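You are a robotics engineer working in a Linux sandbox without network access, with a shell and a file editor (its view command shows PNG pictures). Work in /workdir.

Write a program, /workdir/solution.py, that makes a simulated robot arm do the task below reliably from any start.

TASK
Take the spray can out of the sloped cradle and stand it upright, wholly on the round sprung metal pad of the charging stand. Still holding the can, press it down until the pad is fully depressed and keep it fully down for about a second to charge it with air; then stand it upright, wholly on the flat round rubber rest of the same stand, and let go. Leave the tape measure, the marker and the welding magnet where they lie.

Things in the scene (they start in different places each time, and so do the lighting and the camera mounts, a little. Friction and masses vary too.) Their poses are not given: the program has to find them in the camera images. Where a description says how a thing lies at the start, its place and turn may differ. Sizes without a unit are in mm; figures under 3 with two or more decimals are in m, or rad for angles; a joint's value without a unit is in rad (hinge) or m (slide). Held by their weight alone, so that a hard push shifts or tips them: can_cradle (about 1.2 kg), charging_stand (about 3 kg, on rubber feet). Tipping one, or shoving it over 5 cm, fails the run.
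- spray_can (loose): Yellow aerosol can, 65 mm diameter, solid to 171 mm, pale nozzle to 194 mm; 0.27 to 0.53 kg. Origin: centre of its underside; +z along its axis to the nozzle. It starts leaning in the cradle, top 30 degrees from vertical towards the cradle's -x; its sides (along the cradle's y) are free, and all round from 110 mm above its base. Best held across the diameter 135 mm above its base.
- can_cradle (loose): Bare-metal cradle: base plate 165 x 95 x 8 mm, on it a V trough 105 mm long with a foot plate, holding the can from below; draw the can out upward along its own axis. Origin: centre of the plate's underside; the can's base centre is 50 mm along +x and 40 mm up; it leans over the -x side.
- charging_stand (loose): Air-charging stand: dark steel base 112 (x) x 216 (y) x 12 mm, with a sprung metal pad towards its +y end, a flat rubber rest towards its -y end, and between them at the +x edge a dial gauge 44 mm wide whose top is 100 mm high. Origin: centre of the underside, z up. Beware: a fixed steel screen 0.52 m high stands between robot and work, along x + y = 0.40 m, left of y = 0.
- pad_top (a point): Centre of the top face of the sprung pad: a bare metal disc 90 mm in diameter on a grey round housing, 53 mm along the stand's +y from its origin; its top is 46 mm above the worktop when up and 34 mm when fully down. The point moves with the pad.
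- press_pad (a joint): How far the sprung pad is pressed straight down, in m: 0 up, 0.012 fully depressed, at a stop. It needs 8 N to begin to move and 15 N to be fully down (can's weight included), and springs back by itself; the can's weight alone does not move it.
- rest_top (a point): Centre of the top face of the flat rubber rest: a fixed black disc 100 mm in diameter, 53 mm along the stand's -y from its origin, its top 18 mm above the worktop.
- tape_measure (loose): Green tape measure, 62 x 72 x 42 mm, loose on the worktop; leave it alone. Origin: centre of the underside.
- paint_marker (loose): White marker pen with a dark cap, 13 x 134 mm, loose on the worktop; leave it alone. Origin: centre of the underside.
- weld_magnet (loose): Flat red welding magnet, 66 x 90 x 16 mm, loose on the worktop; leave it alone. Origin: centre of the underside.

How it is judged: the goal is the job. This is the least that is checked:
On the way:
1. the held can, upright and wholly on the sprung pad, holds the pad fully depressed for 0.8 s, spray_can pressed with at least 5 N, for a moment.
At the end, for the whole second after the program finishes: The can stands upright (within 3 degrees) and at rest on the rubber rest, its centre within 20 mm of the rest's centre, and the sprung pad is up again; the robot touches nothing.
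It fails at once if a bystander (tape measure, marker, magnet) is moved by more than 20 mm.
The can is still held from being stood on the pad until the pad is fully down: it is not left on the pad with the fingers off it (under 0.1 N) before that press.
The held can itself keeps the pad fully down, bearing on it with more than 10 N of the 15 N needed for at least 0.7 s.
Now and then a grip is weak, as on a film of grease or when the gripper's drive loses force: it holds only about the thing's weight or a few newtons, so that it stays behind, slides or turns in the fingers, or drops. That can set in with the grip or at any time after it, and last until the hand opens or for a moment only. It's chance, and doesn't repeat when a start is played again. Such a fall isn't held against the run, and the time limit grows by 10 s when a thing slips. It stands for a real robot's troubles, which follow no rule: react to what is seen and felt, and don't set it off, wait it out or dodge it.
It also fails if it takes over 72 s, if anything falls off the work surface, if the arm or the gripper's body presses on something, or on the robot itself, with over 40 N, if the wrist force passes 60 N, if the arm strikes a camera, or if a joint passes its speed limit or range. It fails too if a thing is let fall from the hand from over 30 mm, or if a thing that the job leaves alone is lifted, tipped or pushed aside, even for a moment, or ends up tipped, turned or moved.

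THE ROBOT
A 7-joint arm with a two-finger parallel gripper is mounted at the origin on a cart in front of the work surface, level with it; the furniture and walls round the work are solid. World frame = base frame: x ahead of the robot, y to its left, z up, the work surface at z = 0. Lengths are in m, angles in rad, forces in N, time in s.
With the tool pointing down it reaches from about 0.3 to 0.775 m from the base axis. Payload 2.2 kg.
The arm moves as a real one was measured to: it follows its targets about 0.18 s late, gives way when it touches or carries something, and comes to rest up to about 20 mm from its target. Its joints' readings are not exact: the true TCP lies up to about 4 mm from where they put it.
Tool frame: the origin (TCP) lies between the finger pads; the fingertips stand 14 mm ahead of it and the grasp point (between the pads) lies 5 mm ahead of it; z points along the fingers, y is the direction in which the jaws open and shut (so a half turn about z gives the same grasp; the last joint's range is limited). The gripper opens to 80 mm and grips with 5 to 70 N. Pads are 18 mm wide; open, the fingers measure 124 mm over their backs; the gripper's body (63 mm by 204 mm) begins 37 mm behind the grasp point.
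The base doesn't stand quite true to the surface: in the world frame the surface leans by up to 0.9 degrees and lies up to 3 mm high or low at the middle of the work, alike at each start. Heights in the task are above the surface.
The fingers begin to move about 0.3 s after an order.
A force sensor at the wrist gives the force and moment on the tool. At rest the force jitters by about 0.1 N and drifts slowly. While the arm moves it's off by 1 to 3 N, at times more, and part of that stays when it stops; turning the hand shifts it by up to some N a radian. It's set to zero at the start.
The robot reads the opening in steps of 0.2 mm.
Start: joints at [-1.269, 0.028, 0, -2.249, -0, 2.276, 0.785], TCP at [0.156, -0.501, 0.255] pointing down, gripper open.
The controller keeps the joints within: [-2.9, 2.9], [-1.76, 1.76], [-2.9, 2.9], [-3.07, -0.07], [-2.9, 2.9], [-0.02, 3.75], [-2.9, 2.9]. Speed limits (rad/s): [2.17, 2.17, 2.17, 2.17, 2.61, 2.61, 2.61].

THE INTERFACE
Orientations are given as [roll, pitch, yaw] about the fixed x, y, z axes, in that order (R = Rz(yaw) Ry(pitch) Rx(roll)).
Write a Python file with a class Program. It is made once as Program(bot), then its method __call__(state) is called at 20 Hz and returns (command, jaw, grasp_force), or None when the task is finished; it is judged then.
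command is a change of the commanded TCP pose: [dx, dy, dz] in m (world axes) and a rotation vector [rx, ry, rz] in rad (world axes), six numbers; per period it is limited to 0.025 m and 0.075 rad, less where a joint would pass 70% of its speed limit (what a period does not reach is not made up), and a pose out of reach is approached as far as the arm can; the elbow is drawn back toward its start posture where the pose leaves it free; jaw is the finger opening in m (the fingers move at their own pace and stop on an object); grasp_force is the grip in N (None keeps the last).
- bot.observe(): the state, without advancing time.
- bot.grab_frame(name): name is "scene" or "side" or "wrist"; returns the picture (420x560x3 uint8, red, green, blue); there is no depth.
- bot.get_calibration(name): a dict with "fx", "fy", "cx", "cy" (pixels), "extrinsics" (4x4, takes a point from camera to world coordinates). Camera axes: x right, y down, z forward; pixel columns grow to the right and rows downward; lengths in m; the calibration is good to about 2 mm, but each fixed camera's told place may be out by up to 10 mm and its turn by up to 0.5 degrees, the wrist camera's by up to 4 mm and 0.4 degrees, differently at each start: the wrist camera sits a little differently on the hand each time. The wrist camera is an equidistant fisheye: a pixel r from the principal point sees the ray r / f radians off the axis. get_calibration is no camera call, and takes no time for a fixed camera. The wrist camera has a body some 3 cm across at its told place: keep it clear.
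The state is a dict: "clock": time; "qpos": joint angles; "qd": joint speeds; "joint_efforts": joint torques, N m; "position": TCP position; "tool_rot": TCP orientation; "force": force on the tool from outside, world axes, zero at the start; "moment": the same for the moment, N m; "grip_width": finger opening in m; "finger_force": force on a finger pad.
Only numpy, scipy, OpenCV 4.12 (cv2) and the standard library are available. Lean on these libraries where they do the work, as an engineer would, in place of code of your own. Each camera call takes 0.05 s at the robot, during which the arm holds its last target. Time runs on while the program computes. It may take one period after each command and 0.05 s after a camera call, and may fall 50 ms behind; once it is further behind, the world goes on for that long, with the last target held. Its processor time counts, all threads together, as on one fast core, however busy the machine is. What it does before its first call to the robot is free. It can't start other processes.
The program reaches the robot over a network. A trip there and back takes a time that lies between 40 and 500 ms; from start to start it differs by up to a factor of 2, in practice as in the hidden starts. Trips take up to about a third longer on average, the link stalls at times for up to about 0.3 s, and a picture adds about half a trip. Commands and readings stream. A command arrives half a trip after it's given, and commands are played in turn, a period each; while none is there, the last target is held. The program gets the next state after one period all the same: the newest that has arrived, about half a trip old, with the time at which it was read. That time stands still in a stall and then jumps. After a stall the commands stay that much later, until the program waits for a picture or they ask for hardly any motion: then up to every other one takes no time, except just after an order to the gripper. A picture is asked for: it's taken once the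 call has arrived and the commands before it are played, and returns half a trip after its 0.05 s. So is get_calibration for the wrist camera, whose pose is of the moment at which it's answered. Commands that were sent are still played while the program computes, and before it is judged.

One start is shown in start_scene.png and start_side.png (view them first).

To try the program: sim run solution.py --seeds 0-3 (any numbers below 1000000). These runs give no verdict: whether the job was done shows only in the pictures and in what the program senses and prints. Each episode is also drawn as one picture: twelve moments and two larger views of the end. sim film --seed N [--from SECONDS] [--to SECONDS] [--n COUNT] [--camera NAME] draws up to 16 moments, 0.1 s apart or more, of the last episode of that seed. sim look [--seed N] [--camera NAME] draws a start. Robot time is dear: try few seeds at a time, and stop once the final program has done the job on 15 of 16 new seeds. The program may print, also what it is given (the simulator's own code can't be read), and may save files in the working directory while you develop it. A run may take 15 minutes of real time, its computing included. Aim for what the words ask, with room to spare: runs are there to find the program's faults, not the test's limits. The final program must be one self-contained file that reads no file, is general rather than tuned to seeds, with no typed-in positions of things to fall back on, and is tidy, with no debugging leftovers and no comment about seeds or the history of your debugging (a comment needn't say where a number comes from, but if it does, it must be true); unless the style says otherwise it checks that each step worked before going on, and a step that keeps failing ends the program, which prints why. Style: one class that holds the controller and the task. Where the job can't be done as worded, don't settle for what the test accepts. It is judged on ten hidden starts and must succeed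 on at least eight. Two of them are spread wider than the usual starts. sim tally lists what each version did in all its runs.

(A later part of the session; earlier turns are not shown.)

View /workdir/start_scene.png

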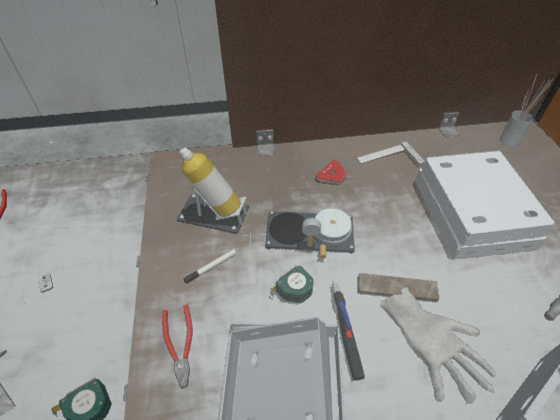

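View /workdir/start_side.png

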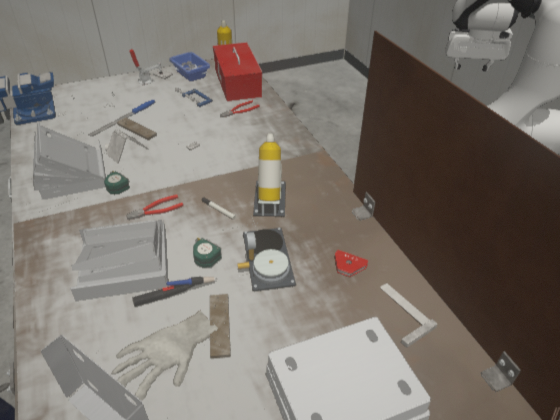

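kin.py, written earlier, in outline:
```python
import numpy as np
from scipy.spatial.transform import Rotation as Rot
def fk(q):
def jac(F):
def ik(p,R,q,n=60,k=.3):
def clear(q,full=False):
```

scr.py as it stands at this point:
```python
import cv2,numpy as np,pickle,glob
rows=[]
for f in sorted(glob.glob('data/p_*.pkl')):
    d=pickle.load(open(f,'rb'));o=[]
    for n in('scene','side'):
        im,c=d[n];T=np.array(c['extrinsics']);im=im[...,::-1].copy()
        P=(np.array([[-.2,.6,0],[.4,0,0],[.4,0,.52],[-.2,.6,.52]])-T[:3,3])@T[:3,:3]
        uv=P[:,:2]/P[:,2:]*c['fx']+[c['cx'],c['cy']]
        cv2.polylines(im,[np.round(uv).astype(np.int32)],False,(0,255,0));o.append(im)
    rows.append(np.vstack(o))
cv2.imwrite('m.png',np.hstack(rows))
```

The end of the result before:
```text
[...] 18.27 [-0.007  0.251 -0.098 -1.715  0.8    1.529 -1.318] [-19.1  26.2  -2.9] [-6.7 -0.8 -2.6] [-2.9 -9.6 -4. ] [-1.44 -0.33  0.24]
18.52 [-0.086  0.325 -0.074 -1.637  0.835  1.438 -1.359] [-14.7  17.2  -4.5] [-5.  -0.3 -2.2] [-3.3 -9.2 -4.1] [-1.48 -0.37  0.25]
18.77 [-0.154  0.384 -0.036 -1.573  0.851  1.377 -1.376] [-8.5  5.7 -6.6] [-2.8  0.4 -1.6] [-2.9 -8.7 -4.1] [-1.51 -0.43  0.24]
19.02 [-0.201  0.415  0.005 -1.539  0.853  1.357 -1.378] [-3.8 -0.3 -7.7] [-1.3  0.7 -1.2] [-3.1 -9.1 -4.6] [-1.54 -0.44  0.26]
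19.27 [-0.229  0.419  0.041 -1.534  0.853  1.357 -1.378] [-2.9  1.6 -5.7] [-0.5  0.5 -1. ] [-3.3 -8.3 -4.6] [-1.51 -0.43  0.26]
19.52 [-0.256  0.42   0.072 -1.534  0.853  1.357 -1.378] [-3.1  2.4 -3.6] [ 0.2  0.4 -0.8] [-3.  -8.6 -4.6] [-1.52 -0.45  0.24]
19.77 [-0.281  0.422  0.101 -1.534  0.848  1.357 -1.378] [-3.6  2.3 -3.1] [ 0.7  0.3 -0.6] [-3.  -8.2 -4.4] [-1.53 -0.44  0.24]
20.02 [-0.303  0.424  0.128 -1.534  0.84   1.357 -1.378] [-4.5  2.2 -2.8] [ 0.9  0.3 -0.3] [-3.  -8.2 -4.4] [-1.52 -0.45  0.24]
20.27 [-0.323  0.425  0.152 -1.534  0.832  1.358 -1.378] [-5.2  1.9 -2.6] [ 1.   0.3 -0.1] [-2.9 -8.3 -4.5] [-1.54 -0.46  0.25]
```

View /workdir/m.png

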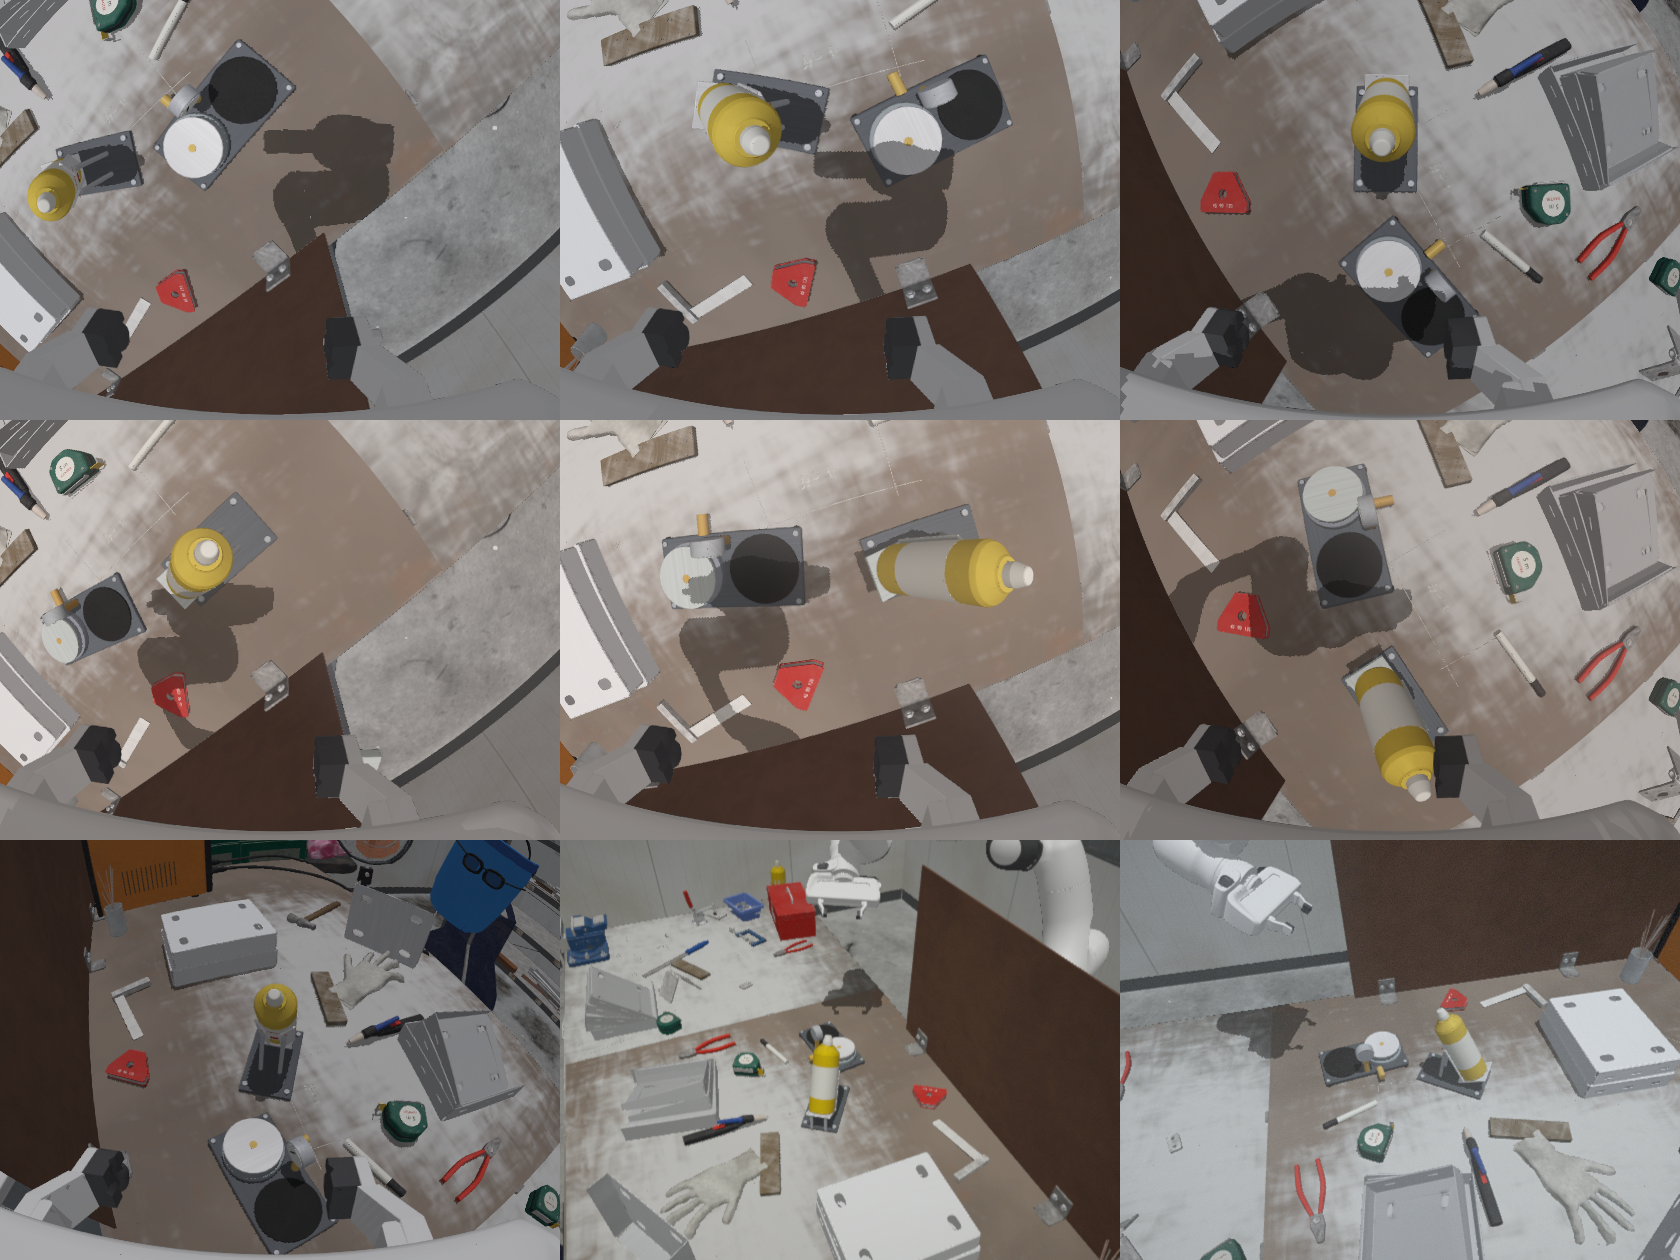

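```bash
cd /workdir; cat > ident.py <<'E'
import pickle,glob
from kin import *
from scipy.optimize import least_squares
np.set_printoptions(precision=4,suppress=True,linewidth=200)
log,pics=pickle.load(open(sorted(glob.glob('data/q_*.pkl'))[0],'rb'))
Q=np.array([l[0]['qpos'] for l in log])
def simu(w):
    q=Q[0].copy();o=[]
    for st,p,R in log:
        for it in range(2):
            F=fk(q);J=jac(F);e=np.r_[p-F[7,:3,3],Rot.from_matrix(R@F[7,:3,:3].T).as_rotvec()]
            z=w*(Q0-q)*(it==0);q=q+np.linalg.pinv(J)@(e-J@z)+z
        o.append(q)
    return np.array(o)
f=lambda w:(simu(w)[:-6]-Q[6:]).ravel()
r=least_squares(f,np.r_[0,[.03]*6],diff_step=None,x_scale=.01);print(r.x,r.fun.std())
for m in([0,1,1,1,1,1,1],[0,1,1,1,1,1,0],[0,0,1,0,1,0,0]):
    r=least_squares(lambda k:f(k*np.array(m)),[.03]);print(m,r.x,r.fun.std(),r.fun[-7:])
E
python3 ident.py
```

```text
[-0.0004 -0.2051  0.034  -0.6689  0.3039 -0.1384 -0.0655] 0.01925944204755533
[0, 1, 1, 1, 1, 1, 1] [0.0301] 0.03361607155684943 [-0.1617  0.0289  0.2107  0.0219 -0.0832  0.0429  0.0492]
[0, 1, 1, 1, 1, 1, 0] [0.0339] 0.020620450806162476 [-0.0382  0.0147  0.0525  0.028  -0.0304  0.0091  0.0212]
[0, 0, 1, 0, 1, 0, 0] [0.0356] 0.020345557926305078 [ 0.048   0.01   -0.0571  0.0321  0.0046 -0.0143  0.0034]
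```

```bash
cd /workdir; sed -i 's/z=k\*(Q0-q)/z=k*(Q0-q)*[0,1,1,1,1,1,0]/' kin.py; python3 kin.py; cat > pos.py <<'E'
import pickle,glob,numpy as np
d=pickle.load(open(sorted(glob.glob('data/p_*.pkl'))[0],'rb'));c=d['scene'][1];T=np.array(c['extrinsics'])
def w(u,v,z):
    u=u%360+110;v=v%250+90
    r=T[:3,:3]@[(u-c['cx'])/c['fx'],(v-c['cy'])/c['fy'],1];return (T[:3,3]+(z-T[2,3])/r[2]*r)[:2].round(2)
for p,r,n in [((122,117),(90,107),(204,63)),((592,130),(557,115),(426,49)),((862,128),(826,130),(933,72)),((1322,109),(1283,131),(1177,70)),((124,350),(88,352),(222,332)),((593,382),(557,406),(421,333)),((868,345),(828,364),(940,320)),((1203,353),(1172,340),(1264,318)),((231,643),(194,630),(104,566)),((585,638),(553,620),(434,566)),((961,638),(918,657),(839,561)),((1199,602),(1163,599),(1323,579)),((247,891),(209,915),(96,812)),((480,847),(443,859),(543,826)),((952,883),(912,894),(795,829)),((1323,859),(1286,867),(1178,817))]:
    print(w(*p,.046),w(*r,.018),w(*n,.2))
E
python3 pos.py
```

```text
[ 155.62 -499.88  253.35]
(0.62, 0.12) yaw: [-180, -150, -120, -90, -60, -30, 0, 30, 60, 90, 120, 150]
 -90      -          -          -          -          -          -          -          -       46( 0.6)   94( 0.7)   37( 0.6)      -    
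 -60      -          -          -          -          -          -          -          -      -33( 0.3)   14( 0.5)   24( 0.4)      -    
 -45  -57( 0.1)  -51(-0.1)      -          -      -17(-0.4)      -      -36(-0.3)  -30( 0.6)  -49( 0.3)  -29( 0.4)  -17( 0.3)  -46( 0.2)
 -30  -55( 0.0)  -58(-0.1)      -          -      -13(-0.3)  -33(-0.4)  -48(-0.3)  -42( 0.5)  -54( 0.4)  -55( 0.3)  -52( 0.2)  -40( 0.1)
 -15  -20( 0.0)  -20(-0.0)      -      -11(-0.1)  -20(-0.2)  -33(-0.1)  -41(-0.0)  -42( 0.1)  -42( 0.2)  -36( 0.2)  -36( 0.1)  -26( 0.1)
   0  -27(-0.0)  -27(-0.0)      -      -27(-0.0)  -27(-0.0)  -27(-0.0)  -27(-0.0)  -27(-0.0)  -27(-0.0)  -27(-0.0)  -27(-0.0)  -27(-0.0)
  15  -41(-0.0)  -42( 0.1)  -42( 0.1)  -36( 0.2)  -36( 0.1)  -26( 0.1)  -20( 0.0)  -20(-0.0)  -15(-0.1)  -11(-0.1)  -20(-0.2)  -33(-0.1)
  30  -48(-0.3)      -      -55( 0.4)  -55( 0.3)  -52( 0.2)  -40( 0.1)  -55( 0.0)  -58(-0.1)  -46(-0.2)  -24(-0.2)  -13(-0.3)  -33(-0.4)
  45  -36(-0.3)  -30( 0.6)  -49( 0.3)  -29( 0.4)  -17( 0.3)  -46( 0.2)  -57( 0.1)  -51(-0.1)  -55(-0.2)  -51(-0.3)  -17(-0.4)  -33(-0.3)
  60      -          -      -33( 0.3)   14( 0.5)   24( 0.4)      -          -          -      -56(-0.3)  -55(-0.4)  -34(-0.5)  -27(-0.2)
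  90      -          -       46( 0.6)   94( 0.7)   37( 0.6)      -          -          -          -      -39(-0.6)  -56(-0.7)  -45(-0.6)
(0.53, 0.2) yaw: [-180, -150, -120, -90, -60, -30, 0, 30, 60, 90, 120, 150]
 -90      -          -          -          -          -          -          -          -      -37( 0.5)   24( 0.6)   35( 0.6)  -26( 0.5)
 -60  -49( 0.2)  -51(-0.1)  -56(-0.3)      -          -          -          -          -      -45( 0.1)  -39( 0.4)  -42( 0.4)  -51( 0.3)
 -45  -56( 0.1)  -55(-0.0)  -53(-0.2)      -          -          -      -36(-0.6)  -45( 0.2)  -46( 0.1)  -52( 0.3)  -46( 0.3)  -35( 0.2)
 -30  -17( 0.1)  -23(-0.0)  -13(-0.1)      -      -12(-0.2)  -41(-0.3)  -51(-0.7)  -38( 0.4)  -47( 0.3)  -44( 0.2)  -33( 0.2)  -20( 0.2)
 -15   -8( 0.0)   -2(-0.0)      -          -      -20(-0.1)  -37(-0.1)  -49(-0.1)  -52( 0.1)  -46( 0.1)  -38( 0.1)  -27( 0.1)  -16( 0.1)
   0  -25(-0.0)  -25(-0.0)      -      -25(-0.0)  -25(-0.0)  -25(-0.0)  -25(-0.0)  -25(-0.0)  -25(-0.0)  -25(-0.0)  -25(-0.0)  -25(-0.0)
  15  -49(-0.1)  -52( 0.1)      -      -38( 0.1)  -27( 0.1)  -16( 0.1)   -8( 0.0)   -2(-0.0)   -2(-0.1)   -8(-0.1)  -20(-0.1)  -37(-0.1)
  30  -51(-0.7)  -38( 0.4)      -      -44( 0.2)  -33( 0.2)  -20( 0.2)  -17( 0.1)  -23(-0.0)  -13(-0.1)    3(-0.2)  -12(-0.2)  -41(-0.3)
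  45  -36(-0.6)  -45( 0.2)      -      -52( 0.3)  -46( 0.3)  -35( 0.2)  -56( 0.1)  -55(-0.0)  -53(-0.2)  -21(-0.3)   -5(-0.3)  -35(-0.2)
  60      -          -          -      -39( 0.4)  -42( 0.4)  -51( 0.3)  -49( 0.2)  -51(-0.1)  -56(-0.3)  -47(-0.4)  -18(-0.4)  -28(-0.2)
  90      -          -          -       24( 0.6)   35( 0.6)  -26( 0.5)      -          -          -      -36(-0.5)  -43(-0.6)  -53(-0.6)
(0.52, 0.33) yaw: [-180, -150, -120, -90, -60, -30, 0, 30, 60, 90, 120, 150]
 -90      -          -          -          -          -          -          -          -          -      -56( 0.6)  -29( 0.6)  -57( 0.6)
 -60      -          -          -          -          -          -      -58(-1.0)      -      -55( 0.8)  -38( 0.4)  -32( 0.5)  -58( 0.4)
 -45  -56( 0.2)  -49( 0.0)  -45(-0.2)      -          -          -      -45(-1.0)  -25(-0.1)  -51( 0.9)  -23( 0.4)  -22( 0.4)  -56( 0.3)
 -30  -41( 0.1)  -56( 0.0)  -51(-0.1)      -      -11(-0.3)    0(-0.3)  -17(-0.6)  -31(-0.1)  -40( 0.6)  -17( 0.3)   -9( 0.3)  -31( 0.2)
 -15  -17( 0.1)  -20( 0.0)  -16(-0.1)      -        0(-0.1)    1(-0.2)   -7(-0.1)  -13(-0.0)  -12( 0.1)   -7( 0.2)    0( 0.1)   -7( 0.1)
   0    4(-0.0)    4(-0.0)    4( 0.0)      -        4(-0.0)    4(-0.0)    4(-0.0)    4(-0.0)    4(-0.0)    4(-0.0)    4(-0.0)    4(-0.0)
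  15   -7(-0.1)  -13(-0.0)      -       -7( 0.2)    0( 0.1)   -7( 0.1)  -17( 0.1)  -20( 0.0)  -16(-0.1)   -9(-0.1)    0(-0.1)    1(-0.2)
  30  -17(-0.6)  -31(-0.1)      -      -17( 0.3)   -9( 0.3)  -31( 0.2)  -41( 0.1)  -56( 0.0)  -51(-0.1)  -23(-0.2)  -11(-0.3)    0(-0.3)
  45  -45(-1.0)  -25(-0.1)  -51( 0.9)  -23( 0.4)  -22( 0.4)  -56( 0.3)  -56( 0.2)  -49( 0.0)  -45(-0.2)  -53(-0.3)  -26(-0.4)   -2(-0.4)
  60  -58(-1.0)      -      -55( 0.8)  -38( 0.4)  -32( 0.5)  -58( 0.4)      -          -          -      -44(-0.4)  -27(-0.5)  -18(-0.4)
  90      -          -          -      -56( 0.6)  -29( 0.6)  -57( 0.6)      -          -          -      -36(-0.6)  -56(-0.6)  -43(-0.7)
(0.47, 0.42) yaw: [-180, -150, -120, -90, -60, -30, 0, 30, 60, 90, 120, 150]
 -90      -          -          -          -          -          -          -          -          -      -50( 0.6)  -46( 0.7)  -53( 0.6)
 -60  -43( 0.4)      -          -          -          -          -          -          -          -      -13( 0.3)  -43( 0.5)  -51( 0.4)
 -45  -56( 0.2)  -39( 0.1)  -34(-0.1)      -          -      -17(-0.4)      -      -36(-0.3)  -37( 0.6)   -7( 0.3)  -27( 0.4)  -43( 0.3)
 -30  -46( 0.1)  -56( 0.0)  -56(-0.1)      -          -       -6(-0.3)   -6(-0.4)  -18(-0.3)  -23( 0.5)   -7( 0.4)  -13( 0.3)  -34( 0.2)
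 -15  -22( 0.1)  -22( 0.0)  -20(-0.0)      -      -10(-0.1)   -2(-0.2)    2(-0.1)   -3(-0.1)   -3( 0.1)    0( 0.1)   -7( 0.2)  -15( 0.1)
   0   -6(-0.0)   -6(-0.0)   -6(-0.0)      -       -6(-0.0)   -6(-0.0)   -6(-0.0)   -6(-0.0)   -6(-0.0)   -6(-0.0)   -6(-0.0)   -6(-0.0)
  15    2(-0.1)   -3(-0.1)   -3( 0.1)    0( 0.2)   -7( 0.2)  -15( 0.1)  -22( 0.1)  -22( 0.0)  -20(-0.0)  -17(-0.1)  -10(-0.1)   -2(-0.2)
  30   -6(-0.4)  -18(-0.3)      -       -7( 0.4)  -13( 0.3)  -34( 0.2)  -46( 0.1)  -56( 0.0)  -56(-0.1)  -37(-0.2)  -22(-0.2)   -6(-0.3)
  45   -2(-0.3)  -36(-0.3)  -37( 0.6)   -7( 0.3)  -27( 0.4)  -43( 0.3)  -56( 0.2)  -39( 0.1)  -34(-0.1)  -56(-0.2)  -29(-0.3)  -17(-0.4)
  60   -6(-0.2)      -          -      -13( 0.3)  -43( 0.5)  -51( 0.4)  -43( 0.4)      -          -      -40(-0.3)  -48(-0.4)  -37(-0.5)
  90  -57(-0.6)      -          -      -50( 0.6)  -46( 0.7)  -53( 0.6)      -          -          -          -      -56(-0.6)  -55(-0.7)
(0.55, 0.45) yaw: [-180, -150, -120, -90, -60, -30, 0, 30, 60, 90, 120, 150]
 -90      -          -          -          -      -48(-0.7)      -          -          -          -      -55( 0.7)  -53( 0.7)      -    
 -60      -          -          -          -      -49(-0.5)      -      -50(-1.1)      -      -58( 0.6)  -58( 0.5)  -45( 0.5)  -56( 0.5)
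 -45      -          -          -          -      -54(-0.4)  -33(-0.4)  -39(-0.9)  -34(-0.3)  -57( 0.6)  -58( 0.5)  -41( 0.4)  -55( 0.3)
 -30  -38( 0.2)      -          -          -      -56(-0.3)  -32(-0.3)  -29(-0.4)  -33(-0.2)  -45( 0.3)  -45( 0.3)  -37( 0.3)  -56( 0.2)
 -15  -56( 0.1)  -53( 0.0)  -51(-0.0)      -      -50(-0.1)  -35(-0.1)  -25(-0.1)  -28(-0.0)  -31( 0.1)  -33( 0.1)  -37( 0.1)  -56( 0.1)
   0  -44(-0.0)  -44(-0.0)  -44(-0.0)      -      -44(-0.0)  -44(-0.0)  -44(-0.0)  -44(-0.0)  -44(-0.0)  -44(-0.0)  -44(-0.0)  -44(-0.0)
  15  -25(-0.1)  -28(-0.0)  -31( 0.1)  -33( 0.1)  -37( 0.1)  -56( 0.1)  -56( 0.1)  -53( 0.0)  -51(-0.0)  -56(-0.1)  -50(-0.1)  -35(-0.1)
  30  -29(-0.4)  -33(-0.2)      -      -46( 0.3)  -37( 0.3)  -56( 0.2)  -38( 0.2)      -          -      -30(-0.2)  -56(-0.3)  -32(-0.3)
  45  -39(-0.9)  -34(-0.3)  -57( 0.6)  -58( 0.5)  -41( 0.4)  -55( 0.3)      -          -          -          -      -54(-0.4)  -33(-0.4)
  60  -50(-1.1)      -      -58( 0.6)  -58( 0.5)  -45( 0.5)  -56( 0.5)      -          -          -          -      -49(-0.5)  -42(-0.6)
  90  -39(-0.6)      -          -      -55( 0.7)  -53( 0.7)      -          -          -          -          -      -48(-0.7)  -56(-0.7)
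[0.65 0.19] [0.65 0.08] [0.51 0.34]
[0.52 0.44] [0.51 0.33] [0.66 0.05]
[0.64 0.25] [0.68 0.17] [0.52 0.37]
[0.45 0.42] [0.55 0.37] [0.67 0.16]
[0.6  0.16] [0.64 0.07] [0.54 0.4 ]
[0.53 0.44] [0.62 0.4 ] [0.74 0.12]
[0.55 0.2 ] [0.64 0.14] [0.51 0.38]
[0.61 0.16] [0.6  0.05] [0.55 0.31]
[0.56 0.45] [0.56 0.35] [0.65 0.16]
[0.55 0.44] [0.53 0.33] [0.69 0.11]
[0.53 0.47] [0.62 0.4 ] [0.62 0.18]
[0.61 0.15] [0.64 0.05] [0.5  0.43]
[0.53 0.48] [0.62 0.44] [0.65 0.14]
[0.6  0.14] [0.67 0.07] [0.57 0.32]
[0.53 0.44] [0.6  0.37] [0.72 0.14]
[0.45 0.42] [0.5  0.35] [0.66 0.15]
```

```bash
cd /workdir; cat > grav.py <<'E'
from kin import *
M=np.array([4.97,.647,3.229,3.588,1.226,1.667,.7355,.76])
COM=np.array([(0.003875,0.002081,-0.04762),(-0.003141,-0.02872,0.003495),(2.7518e-2,3.9252e-2,-6.6502e-2),(-5.317e-2,1.04419e-1,2.7454e-2),(-1.1953e-2,4.1065e-2,-3.8437e-2),(6.0149e-2,-1.4117e-2,-1.0517e-2),(1.0517e-2,-4.252e-3,6.1597e-2),(-.01,0,-.066)])
def grav(q):
    F=fk(q);P=np.einsum('nij,nj->ni',F[:,:3,:3],COM)+F[:,:3,3]
    return np.array([F[j,:3,2]@np.cross((M[j:,None]*(P[j:]-F[j,:3,3])).sum(0),[0,0,9.81]) for j in range(7)])
if __name__=='__main__':
    import pickle,glob
    np.set_printoptions(precision=2,suppress=True,linewidth=200)
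    log,pics=pickle.load(open(sorted(glob.glob('data/q_*.pkl'))[0],'rb'))
    for st,p,R in log[::9]: print('%.1f'%st['clock'],st['joint_efforts']-grav(st['qpos']),st['qd'])
E
python3 grav.py
cat > pos2.py <<'E'
import pickle,glob,numpy as np,cv2
d=pickle.load(open(sorted(glob.glob('data/p_*.pkl'))[0],'rb'));im0,c=d['scene'];T=np.array(c['extrinsics'])
S=cv2.SIFT_create();k0,d0=S.detectAndCompute(im0[...,::-1].copy(),None)
def w(u,v,z):
    u,v=cv2.perspectiveTransform(np.array([[[u%360+110,v%250+90]]],float),H)[0,0]
    r=T[:3,:3]@[(u-c['cx'])/c['fx'],(v-c['cy'])/c['fy'],1];p=(T[:3,3]+(z-T[2,3])/r[2]*r)[:2];return p.round(2),round(np.hypot(*p),2)
for i,(p,r,n) in enumerate([((122,117),(90,107),(204,63)),((592,130),(557,115),(426,49)),((862,128),(826,130),(933,72)),((1322,109),(1283,131),(1177,70)),((124,350),(88,352),(222,332)),((593,382),(557,406),(421,333)),((868,345),(828,364),(940,320)),((1203,353),(1172,340),(1264,318)),((231,643),(194,630),(104,566)),((585,638),(553,620),(434,566)),((961,638),(918,657),(839,561)),((1199,602),(1163,599),(1323,579)),((247,891),(209,915),(96,812)),((480,847),(443,859),(543,826)),((952,883),(912,894),(795,829)),((1323,859),(1286,867),(1178,817))]):
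    k,dd=S.detectAndCompute(cv2.imread('pics/look_%d.png'%(i+5)),None);m=cv2.BFMatcher(crossCheck=True).match(dd,d0)
    H,_=cv2.findHomography(np.array([k[x.queryIdx].pt for x in m]),np.array([k0[x.trainIdx].pt for x in m]),cv2.RANSAC,2)
    print(i+4,*w(*p,.046),*w(*r,.018),*w(*n,.2))
E
python3 pos2.py
```

```text
0.0 [ 0.23 -0.11  0.22  0.71 -0.    0.18  0.03] [-0. -0. -0. -0.  0.  0.  0.]
0.9 [ 1.89 -2.91  2.08  1.74  0.04 -0.29 -0.01] [ 0.11 -0.02  0.09  0.    0.   -0.   -0.  ]
1.3 [ 1.45 -2.45  1.68  3.1   0.75 -0.62  0.43] [ 0.31 -0.2   0.23  0.09 -0.   -0.27  0.  ]
1.8 [ 0.69 -0.16  0.91  2.92  0.8  -0.63  0.45] [ 0.35  0.    0.21  0.38  0.   -0.33  0.02]
2.2 [-0.18  0.67  0.06  2.32 -0.81 -0.66  0.32] [ 0.28  0.29  0.08  0.54 -0.01 -0.27 -0.  ]
2.7 [-0.53 -0.12 -1.6   2.22 -0.78 -0.69  0.24] [ 0.05  0.08 -0.03  0.12 -0.01 -0.04  0.  ]
3.1 [ 0.32 -0.02 -0.72  2.54 -0.49 -0.66  0.1 ] [ 0.08  0.   -0.08  0.   -0.   -0.    0.  ]
3.6 [ 0.29 -0.09 -0.75  2.55 -0.3  -0.66  0.05] [ 0.07 -0.   -0.07  0.    0.    0.    0.  ]
4.5 [ 0.3  -0.16 -0.74  2.55 -0.12 -0.66  0.01] [-0. -0. -0.  0. -0.  0.  0.]
4.9 [ 1.74 -3.19  1.72  0.35  0.47 -0.7   0.2 ] [ 0.23 -0.03  0.   -0.04  0.   -0.01 -0.  ]
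5.4 [ 1.06 -2.25  1.32  0.53  1.   -0.06  0.45] [ 0.33 -0.21  0.16 -0.23  0.04  0.    0.11]
5.8 [ 0.16 -1.84  0.38  0.62  0.92  0.32  0.45] [ 0.36  0.    0.16 -0.    0.    0.    0.15]
6.3 [-0.88  0.61 -0.65  2.62  0.16  0.48  0.48] [ 0.27  0.03  0.03  0.02 -0.    0.02  0.08]
6.7 [-0.05 -0.13 -1.21  2.56 -0.09  0.36  0.39] [ 0.09  0.02 -0.11  0.02  0.    0.    0.  ]
7.2 [ 0.03 -0.06 -1.07  2.53 -0.04  0.34  0.39] [ 0.1 -0.  -0.1  0.   0.  -0.   0. ]
7.6 [ 0.07 -0.08 -1.04  2.53 -0.01  0.34  0.37] [ 0.08  0.   -0.08  0.   -0.    0.    0.  ]
8.5 [ 0.54 -0.1  -0.7   2.43  0.05  0.34  0.33] [ 0.03 -0.   -0.02  0.    0.    0.   -0.  ]
9.0 [ 1.11 -0.01  1.43  0.17  0.28  0.45  0.46] [ 0.28  0.03  0.02 -0.02  0.    0.05  0.  ]
9.4 [ 0.06 -0.09  0.34  0.59 -0.14  0.46  0.47] [ 0.27  0.07  0.09 -0.02  0.    0.09  0.03]
9.9 [-0.17 -0.38  0.08  1.77 -0.7   0.45  0.45] [ 0.17  0.06 -0.    0.   -0.    0.05 -0.  ]
10.3 [ 0.08 -0.58 -1.    2.16 -0.66  0.46  0.36] [ 0.06 -0.   -0.08 -0.   -0.    0.   -0.  ]
10.8 [-0.02 -0.66 -1.06  2.2  -0.53  0.46  0.35] [ 0.07 -0.   -0.07  0.    0.    0.    0.  ]
11.2 [ 0.01 -0.73 -1.03  2.23 -0.43  0.46  0.32] [ 0.06  0.   -0.06  0.    0.    0.   -0.  ]
12.2 [ 0.03 -1.02 -1.02  1.98 -0.29  0.49 -0.55] [ 0.04 -0.   -0.04 -0.    0.    0.03 -0.  ]
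12.6 [-0.36 -2.56 -1.17  0.35  0.97  0.47 -0.59] [ 0.    0.   -0.07 -0.01  0.12  0.12 -0.69]
13.1 [-1.39 -2.77 -1.11  0.58  0.92  0.46 -0.58] [-0.   -0.08 -0.1  -0.09  0.25  0.1  -1.01]
13.5 [-1.42 -2.55 -0.99  0.54  0.88  0.15 -0.54] [-0.04 -0.02 -0.09 -0.02  0.27  0.   -1.04]
14.0 [-1.36 -2.64 -0.91  1.57  0.83 -0.7  -0.49] [-0.04 -0.   -0.05 -0.    0.17 -0.09 -0.75]
14.4 [-1.23 -2.56 -0.8   2.59  0.82 -0.65 -0.45] [-0.01 -0.   -0.01  0.01  0.03 -0.04 -0.21]
14.9 [-1.32 -2.5  -0.78  2.54  0.84 -0.67 -0.51] [ 0. -0. -0. -0. -0.  0. -0.]
15.3 [-1.36 -2.51 -0.72  2.54  0.84 -0.67 -0.51] [ 0. -0. -0.  0. -0.  0.  0.]
15.8 [-1.4  -2.5  -0.67  2.54  0.84 -0.67 -0.52] [-0. -0. -0.  0.  0.  0. -0.]
16.7 [-2.24 -2.15 -1.79  2.34  0.91 -0.66 -0.54] [-0.05  0.   -0.01 -0.    0.09 -0.03 -0.1 ]
17.1 [-2.11  0.11 -1.62  1.98  0.9  -0.7  -0.52] [-0.17  0.01 -0.1   0.    0.3  -0.17 -0.41]
17.6 [-1.93  0.03 -1.39  2.5   0.91 -0.72 -0.49] [-0.27  0.19 -0.08  0.17  0.33 -0.36 -0.46]
18.0 [-1.51 -0.15 -0.7   2.47  0.95 -0.79 -0.5 ] [-0.33  0.3   0.    0.29  0.24 -0.45 -0.32]
18.5 [-1.2  -0.63  0.75  2.49  1.   -0.81 -0.49] [-0.32  0.29  0.12  0.3   0.12 -0.33 -0.13]
18.9 [-0.72 -1.25  1.11  2.56  0.93 -0.84 -0.49] [-0.18  0.11  0.16  0.12  0.   -0.06  0.  ]
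19.4 [-1.66 -0.31  0.49  2.35 -0.24 -0.39 -0.15] [-0.1  -0.    0.13  0.    0.    0.    0.  ]
19.8 [-1.49 -0.41  0.65  2.37 -0.63  0.03  0.04] [-0.09  0.01  0.11 -0.   -0.03  0.    0.  ]
20.3 [-1.5  -0.33  0.65  2.31 -0.63  0.3   0.21] [-0.07  0.01  0.09  0.   -0.03  0.02 -0.  ]
4 [0.64 0.18] 0.67 [0.65 0.07] 0.66 [0.5  0.32] 0.6
5 [0.5  0.42] 0.66 [0.49 0.31] 0.58 [0.64 0.03] 0.64
6 [0.62 0.24] 0.67 [0.66 0.15] 0.68 [0.5  0.36] 0.61
7 [0.42 0.38] 0.56 [0.51 0.33] 0.61 [0.65 0.12] 0.66
8 [0.59 0.14] 0.61 [0.64 0.05] 0.64 [0.52 0.37] 0.64
9 [0.47 0.4 ] 0.61 [0.57 0.36] 0.67 [0.71 0.07] 0.71
10 [0.55 0.19] 0.58 [0.64 0.13] 0.66 [0.5  0.36] 0.62
11 [0.58 0.16] 0.61 [0.58 0.05] 0.58 [0.53 0.3 ] 0.61
12 [0.51 0.43] 0.67 [0.51 0.32] 0.6 [0.6  0.13] 0.61
13 [0.52 0.41] 0.66 [0.5 0.3] 0.58 [0.67 0.08] 0.67
14 [0.52 0.45] 0.68 [0.61 0.38] 0.72 [0.6  0.16] 0.62
15 [0.6  0.13] 0.61 [0.63 0.03] 0.63 [0.48 0.4 ] 0.63
16 [0.49 0.46] 0.67 [0.58 0.41] 0.71 [0.61 0.11] 0.62
17 [0.58 0.14] 0.6 [0.65 0.07] 0.65 [0.57 0.32] 0.65
18 [0.49 0.43] 0.65 [0.56 0.36] 0.66 [0.67 0.11] 0.68
19 [0.41 0.41] 0.58 [0.46 0.34] 0.57 [0.62 0.14] 0.63
```

```bash
cd /workdir; mk(){ { sed '/^if __name__/,$d' kin.py; sed '/^if __name__/,$d;/^from kin/d' grav.py; sed '/    def run/,$d;s#data/q_#data/c_#' probe2.py; cat <<E
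    def run(s):
        s.p=s.st['position'].copy();s.R=Rot.from_euler('xyz',s.st['tool_rot'])
        yield from s.move((.54,-.25,.42),tool(-30,0),1.8)
        for xy,R in $1:
            yield from s.move((*xy,.34),R,2.5);yield from s.wait(1)
            while s.p[2]>.135:
                q=s.st['qpos'];r=s.st['joint_efforts']-grav(q);c=clear(q,True)
                if c[0]<.012 and r[1]>2.0: break
                v=.004 if c[0]>.025 else .0015
                s.p=s.p-[0,0,v];yield np.array([0,0,-v,0,0,0])
            print('stop',s.st['position'].round(3),q.round(2),r.round(1),c);s.snap()
            yield from s.move((*xy,.34),R,1.2)
E
} > probe3.py; }
mk "[((.56,.42),tool(37,0)),((.56,.42),tool(37,-25)),((.52,.40),tool(115,-35))]"; sim run probe3.py --seeds 1
mk "[((.65,.08),tool(7,0))]"; sim run probe3.py --seeds 0
```

```text
seed 1: ran (30.49 s)
  peaks (forces smoothed over 0.04 s; joint_speed as a share of its limit): {'wrist_N': 1.24, 'joint_speed': 0.44}
  printed:
    stop [0.556 0.415 0.22 ] [ 0.59  0.56  0.06 -1.57 -0.05  2.12  0.83] [ 0.2  2.1 -1.6  0.4  0.9  0.4 -0.5] (np.float64(-0.013055802272313288), np.int64(6))
    9.7167 [ 0.59  0.56  0.06 -1.57 -0.05  2.12  0.83] [-3.9 -5.  13.4] [0.1 6.8 0.4]
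    stop [0.559 0.419 0.191] [ 0.63  0.48  0.01 -1.95 -0.03  2.85  0.81] [-0.2  2.2 -1.  -1.   0.9  0.5 -0.5] (np.float64(-0.012811932379562643), np.int64(6))
    18.575 [ 0.63  0.48  0.01 -1.95 -0.03  2.85  0.81] [-0.6 -1.4 14.3] [-1.5  5.6  1.5]
    stop [0.52  0.397 0.191] [ 0.3   0.5   0.26 -1.82  0.62  2.25 -1.1 ] [-1.4  2.2  0.5 -1.   0.8  0.4 -0.5] (np.float64(-0.009043311653597154), np.int64(6))
    27.225 [ 0.3   0.5   0.26 -1.82  0.62  2.25 -1.1 ] [-0.  -2.5 16.3] [-4.   3.8  1.5]
seed 1 drawn, picture: /workdir/pics/film_6_1.png
1 run
seed 0: ran (10.26 s)
  peaks (forces smoothed over 0.04 s; joint_speed as a share of its limit): {'wrist_N': 1.16, 'joint_speed': 0.29}
  printed:
    stop [0.65  0.077 0.255] [ 0.03  0.4   0.1  -1.73 -0.07  2.12  0.84] [ 0.3  2.2 -0.7 -1.4  1.1  0.5 -0.5] (np.float64(0.0027072600581746903), np.int64(11))
    7.225 [ 0.03  0.4   0.1  -1.73 -0.07  2.12  0.84] [ 0.1 -2.8 13.2] [-6.8 -3.3 -0.1]
seed 0 drawn, picture: /workdir/pics/film_7_0.png
1 run
```

```bash
cd /workdir; cat > an3.py <<'E'
import cv2,pickle,glob,sys
from grav import *
np.set_printoptions(precision=2,suppress=True,linewidth=200)
ims=[]
for f in sorted(glob.glob('data/c_*.pkl'))[int(sys.argv[1]):]:
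    log,pics=pickle.load(open(f,'rb'));print(f)
    for st,p,R in log[::3]:
        c=clear(st['qpos'],True)
        if c[0]<.02:print('%.2f'%st['clock'],'%.3f'%st['position'][2],((st['position']-p)*1000).round(1),round(c[0]*1000),c[1],st['joint_efforts']-grav(st['qpos']))
    ims+=[p['side'][0] for p in pics]
cv2.imwrite('m.png',np.hstack([cv2.resize(i[:250,280:,::-1],None,fx=1.7,fy=1.7) for i in ims]))
E
python3 an3.py 0
```

View /workdir/m.png

```text
data/c_1799216728373.pkl
4.47 0.334 [-8.2 -2.9 -6.1] 19 6 [-1.79 -1.81 -1.55  2.72 -0.44 -0.7  -0.45]
4.62 0.333 [-4.9 -0.4 -7. ] 16 6 [-0.7  -1.35 -0.91  2.7   0.32 -0.69 -0.51]
4.77 0.334 [-1.8 -2.1 -6.4] 15 6 [-0.01 -1.17 -0.58  2.42  0.99 -0.7  -0.5 ]
4.92 0.333 [-0.4 -2.5 -6.5] 15 6 [-0.15 -1.54 -0.68  2.51  0.95 -0.66 -0.51]
5.07 0.333 [-0.1 -2.  -7.2] 15 6 [-0.31 -1.87 -0.77  2.58  0.93 -0.62 -0.51]
5.22 0.332 [ 0.2 -1.6 -7.7] 15 6 [-0.32 -2.12 -0.8   2.58  0.93 -0.59 -0.5 ]
5.37 0.332 [ 0.5 -1.3 -3.7] 15 6 [-0.27 -2.33 -0.78  2.57  0.93 -0.56 -0.5 ]
5.51 0.331 [ 0.8 -1.2  0.2] 15 6 [-0.25 -2.05 -0.82  2.23  0.92 -0.41 -0.51]
5.67 0.330 [ 0.8 -1.5  3.4] 15 6 [-0.27 -1.19 -0.79  1.37  0.93 -0.2  -0.5 ]
5.82 0.329 [ 0.8 -1.6  6.6] 15 6 [-0.29 -0.45 -0.84  0.58  0.92 -0.   -0.5 ]
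5.97 0.326 [ 0.7 -1.8  8.5] 14 6 [-0.29 -0.42 -0.86  0.29  0.92  0.32 -0.5 ]
6.11 0.322 [ 0.4 -2.   9. ] 13 6 [-0.28 -0.6  -0.85  0.39  0.92  0.45 -0.51]
6.26 0.317 [ 0.6 -1.9  8.7] 12 6 [-0.27 -0.75 -0.85  0.47  0.93  0.42 -0.51]
6.42 0.312 [ 0.7 -1.8  8.2] 11 6 [-0.27 -0.78 -0.85  0.49  0.92  0.42 -0.5 ]
6.57 0.308 [ 0.7 -1.8  8.3] 10 6 [-0.28 -0.73 -0.87  0.46  0.93  0.42 -0.51]
6.72 0.303 [ 0.6 -1.8  8.4] 9 6 [-0.27 -0.7  -0.87  0.45  0.92  0.42 -0.51]
6.87 0.299 [ 0.6 -1.8  8.4] 8 6 [-0.27 -0.71 -0.88  0.45  0.92  0.42 -0.51]
7.02 0.294 [ 0.6 -1.9  8.4] 7 6 [-0.26 -0.73 -0.89  0.44  0.92  0.42 -0.51]
7.17 0.290 [ 0.6 -1.9  8.4] 5 6 [-0.27 -0.74 -0.89  0.44  0.92  0.42 -0.5 ]
7.32 0.285 [ 0.6 -1.9  8.4] 4 6 [-0.26 -0.75 -0.89  0.43  0.92  0.42 -0.51]
7.47 0.281 [ 0.6 -1.9  8.4] 3 6 [-0.26 -0.74 -0.9   0.43  0.92  0.42 -0.51]
7.61 0.277 [ 0.5 -1.9  8.7] 2 6 [-0.27 -0.74 -0.91  0.42  0.92  0.41 -0.51]
7.77 0.272 [ 0.5 -1.9  8.4] 1 6 [-0.27 -0.74 -0.91  0.42  0.91  0.42 -0.51]
7.92 0.267 [ 0.5 -1.9  8.4] -1 6 [-0.27 -0.75 -0.91  0.41  0.92  0.42 -0.51]
8.07 0.263 [ 0.5 -1.9  8.4] -2 6 [-0.27 -0.75 -0.91  0.41  0.92  0.42 -0.51]
8.22 0.258 [ 0.5 -1.9  8.4] -3 6 [-0.27 -0.76 -0.92  0.4   0.92  0.42 -0.51]
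8.37 0.254 [ 0.5 -1.9  8.4] -5 6 [-0.27 -0.76 -0.93  0.4   0.92  0.41 -0.51]
8.52 0.249 [ 0.4 -2.   8.4] -6 6 [-0.26 -0.76 -0.93  0.4   0.92  0.42 -0.51]
8.67 0.245 [ 0.4 -2.   8.5] -8 6 [-0.27 -0.76 -0.92  0.4   0.91  0.42 -0.51]
8.81 0.241 [ 0.4 -2.   8.7] -9 6 [-0.27 -0.76 -0.93  0.39  0.92  0.42 -0.51]
8.96 0.236 [ 0.4 -2.   8.7] -10 6 [-0.26 -0.65 -1.    0.48  0.93  0.41 -0.51]
9.12 0.233 [-0.5 -2.6  9.7] -11 6 [-0.09  0.05 -1.16  0.47  0.91  0.45 -0.51]
9.27 0.230 [-1.2 -3.1 11.1] -11 6 [-0.    0.56 -1.25  0.44  0.91  0.44 -0.51]
9.42 0.226 [-2.1 -3.8 12.4] -12 6 [ 0.08  1.04 -1.37  0.46  0.92  0.45 -0.51]
9.57 0.223 [-3.  -4.4 13.6] -13 6 [ 0.14  1.53 -1.46  0.46  0.91  0.44 -0.51]
9.72 0.220 [-3.9 -5.  12.8] -13 6 [ 0.22  2.06 -1.55  0.44  0.91  0.45 -0.51]
10.43 0.214 [-5.5 -6.6 -2.4] -14 6 [ 0.32  2.28 -1.56  0.58  0.92  0.45 -0.52]
10.57 0.214 [ -5.3  -6.7 -19.7] -14 6 [ 0.47  0.55 -1.29  1.72  0.92  0.33 -0.52]
10.72 0.216 [ -4.4  -6.7 -40.8] -13 6 [ 0.32 -2.87 -0.87  3.52  0.93 -0.13 -0.52]
10.88 0.224 [ -1.1  -3.9 -57.1] -12 6 [-0.21 -5.64 -0.83  3.94  0.94 -0.57 -0.51]
11.03 0.243 [  1.1  -1.5 -62.7] -7 6 [-0.4  -5.76 -0.96  3.75  0.93 -0.49 -0.51]
11.18 0.269 [  1.8  -0.9 -56.3] 2 6 [-0.28 -4.13 -0.94  3.02  0.91 -0.54 -0.52]
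11.32 0.295 [  1.6  -1.3 -42. ] 10 6 [-0.19 -2.79 -0.92  2.39  0.9  -0.6  -0.51]
11.47 0.316 [  1.3  -1.7 -24.2] 16 6 [-0.21 -2.09 -0.93  1.96  0.9  -0.65 -0.52]
11.62 0.330 [  1.3  -1.5 -10.1] 20 6 [-0.25 -1.53 -0.97  1.51  0.9  -0.72 -0.51]
16.42 0.249 [-0.2 -1.5  8.9] 17 9 [-0.13 -1.73 -0.99  0.94  0.86  0.58 -0.5 ]
16.57 0.243 [ 0.  -1.3  7.6] 16 9 [-0.13 -1.09 -1.    0.54  0.86  0.55 -0.5 ]
16.73 0.240 [ 0.  -1.3  8.9] 15 6 [-0.15 -0.58 -1.02  0.31  0.86  0.53 -0.5 ]
16.88 0.236 [-0.1 -1.4  9.7] 13 6 [-0.15 -0.52 -1.03  0.31  0.87  0.53 -0.5 ]
17.02 0.232 [-0.2 -1.4  9.7] 10 6 [-0.15 -0.64 -1.02  0.36  0.87  0.53 -0.51]
17.18 0.227 [-0.3 -1.4  9.5] 8 6 [-0.16 -0.71 -1.01  0.37  0.87  0.54 -0.51]
17.32 0.222 [-0.2 -1.4  9.4] 5 6 [-0.15 -0.72 -1.01  0.36  0.87  0.53 -0.51]
17.48 0.218 [-0.2 -1.4  9.4] 2 6 [-0.16 -0.68 -1.01  0.35  0.87  0.53 -0.51]
17.62 0.213 [-0.3 -1.4  9.4] 0 6 [-0.16 -0.68 -1.01  0.34  0.86  0.53 -0.5 ]
17.77 0.209 [-0.3 -1.3  9.7] -3 6 [-0.16 -0.68 -1.01  0.34  0.87  0.53 -0.51]
17.93 0.204 [-0.3 -1.3  9.5] -5 6 [-0.17 -0.69 -1.02  0.33  0.86  0.53 -0.51]
18.07 0.200 [-0.3 -1.3  9.5] -8 6 [-0.17 -0.69 -1.01  0.33  0.87  0.53 -0.52]
18.22 0.196 [-0.3 -1.3  9.7] -10 6 [-0.17 -0.68 -1.01  0.33  0.87  0.53 -0.51]
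18.38 0.192 [-0.4 -1.3 10.7] -12 6 [-0.26  0.37 -1.03 -0.18  0.88  0.58 -0.5 ]
18.52 0.192 [-0.6 -1.3 14.6] -13 6 [-0.24  1.82 -1.02 -0.88  0.87  0.53 -0.51]
19.27 0.190 [-1.1 -1.9  6.3] -13 6 [-0.22  3.81 -0.97 -1.79  0.88  0.56 -0.5 ]
19.43 0.190 [ -1.1  -1.9 -12.2] -13 6 [-0.22  2.39 -0.97 -1.04  0.88  0.56 -0.51]
19.57 0.191 [ -1.   -1.8 -37.8] -13 6 [-0.23 -2.14 -0.94  1.37  0.88  0.54 -0.51]
19.73 0.195 [  0.3  -0.9 -63.2] -11 6 [-0.23 -6.39 -0.94  3.83  0.88 -0.18 -0.51]
19.88 0.214 [  2.    0.2 -74.2] -2 6 [-0.21 -6.61 -0.92  4.31  0.88 -0.34 -0.51]
20.02 0.246 [  2.9   0.4 -68.8] 16 9 [-0.14 -4.28 -0.87  3.15  0.89 -0.37 -0.5 ]
25.42 0.237 [ 0.4 -4.2  9.8] 17 6 [-0.24 -1.41  0.54  0.94  0.86  0.42 -0.5 ]
25.57 0.229 [ 0.4 -4.   6.6] 12 6 [-0.34 -1.23  0.54  0.74  0.86  0.43 -0.5 ]
25.73 0.225 [ 0.5 -3.8  7.4] 10 6 [-0.44 -0.6   0.48  0.41  0.86  0.41 -0.51]
25.88 0.222 [ 0.4 -3.6  8.4] 9 6 [-0.55 -0.38  0.46  0.34  0.86  0.4  -0.51]
26.02 0.218 [ 0.2 -3.5  8.9] 6 6 [-0.66 -0.46  0.47  0.38  0.86  0.41 -0.5 ]
26.18 0.213 [ 0.1 -3.4  8.4] 4 6 [-0.77 -0.57  0.48  0.42  0.85  0.42 -0.51]
26.32 0.208 [ 0.1 -3.2  8.2] 1 6 [-0.87 -0.59  0.48  0.43  0.85  0.41 -0.51]
26.48 0.204 [ 0.  -3.   8.2] -2 6 [-0.98 -0.57  0.49  0.41  0.85  0.41 -0.5 ]
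26.62 0.199 [-0.1 -2.9  8.2] -4 6 [-1.1  -0.56  0.48  0.4   0.86  0.41 -0.5 ]
26.77 0.195 [-0.1 -2.7  8.2] -7 6 [-1.21 -0.56  0.49  0.38  0.85  0.41 -0.51]
26.80 0.194 [-0.2 -2.6 11.9] -7 6 [-1.24 -0.56  0.49  0.39  0.86  0.41 -0.51]
27.07 0.191 [-0.1 -2.4 13.6] -9 6 [-1.33  0.91  0.44 -0.38  0.86  0.42 -0.51]
27.23 0.191 [-0.  -2.5 15.4] -9 6 [-1.36  2.16  0.45 -0.99  0.84  0.42 -0.51]
28.06 0.190 [ 0.3 -2.9  3. ] -9 6 [-1.42  4.47  0.43 -2.26  0.83  0.42 -0.51]
28.20 0.190 [  0.2  -2.7 -18.7] -9 6 [-1.58  2.48  0.41 -1.14  0.75  0.33 -0.41]
28.35 0.191 [ -0.1  -1.6 -45.9] -9 6 [-1.88 -2.7   0.43  1.66  0.59 -0.03 -0.16]
28.51 0.197 [  0.7  -0.4 -70.2] -6 6 [-1.96 -6.23  0.59  4.14  0.45 -0.65  0.33]
28.65 0.218 [  1.6   0.2 -79.4] 5 6 [-1.79 -5.69  0.56  3.99  0.08 -0.61  0.53]
data/c_1799216738103.pkl
6.28 0.280 [ 0.3 -1.6 11.1] 16 11 [-0.13 -0.96 -0.89  0.87  0.93  0.45 -0.51]
6.42 0.271 [ 0.1 -1.6  7.2] 12 11 [-0.12 -1.21 -0.87  0.93  0.93  0.47 -0.51]
6.58 0.267 [-0.  -1.7  7.4] 9 11 [-0.12 -0.59 -0.9   0.55  0.92  0.45 -0.51]
6.72 0.264 [-0.2 -1.7  8.6] 7 11 [-0.13 -0.27 -0.93  0.4   0.92  0.44 -0.51]
6.88 0.259 [-0.3 -1.7  9. ] 5 11 [-0.14 -0.32 -0.93  0.44  0.92  0.45 -0.51]
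7.02 0.255 [-0.4 -1.7  9.2] 3 11 [-0.12 -0.18 -0.91  0.37  0.97  0.49 -0.5 ]
7.17 0.255 [-0.1 -2.5 13.3] 3 11 [ 0.22  1.76 -0.73 -1.1   1.04  0.46 -0.51]
7.80 0.255 [ 0.7 -4.1  8.8] 2 11 [ 0.5   3.48 -0.55 -2.32  1.13  0.47 -0.51]
7.95 0.254 [ 0.7 -4.1 -2.4] 2 11 [ 0.58  2.43 -0.51 -1.61  1.15  0.41 -0.51]
8.10 0.255 [  0.7  -3.9 -18. ] 3 11 [ 0.45 -0.32 -0.54  0.36  1.06  0.22 -0.51]
8.24 0.255 [  0.6  -2.6 -35.3] 3 11 [-0.09 -3.91 -0.88  3.05  0.91 -0.13 -0.52]
8.39 0.262 [  1.7  -1.3 -46.8] 7 11 [-0.28 -5.24 -0.98  3.98  0.95 -0.61 -0.51]
8.55 0.280 [  2.1  -1.3 -44.5] 17 11 [-0.14 -3.82 -0.92  3.1   0.93 -0.59 -0.51]
```

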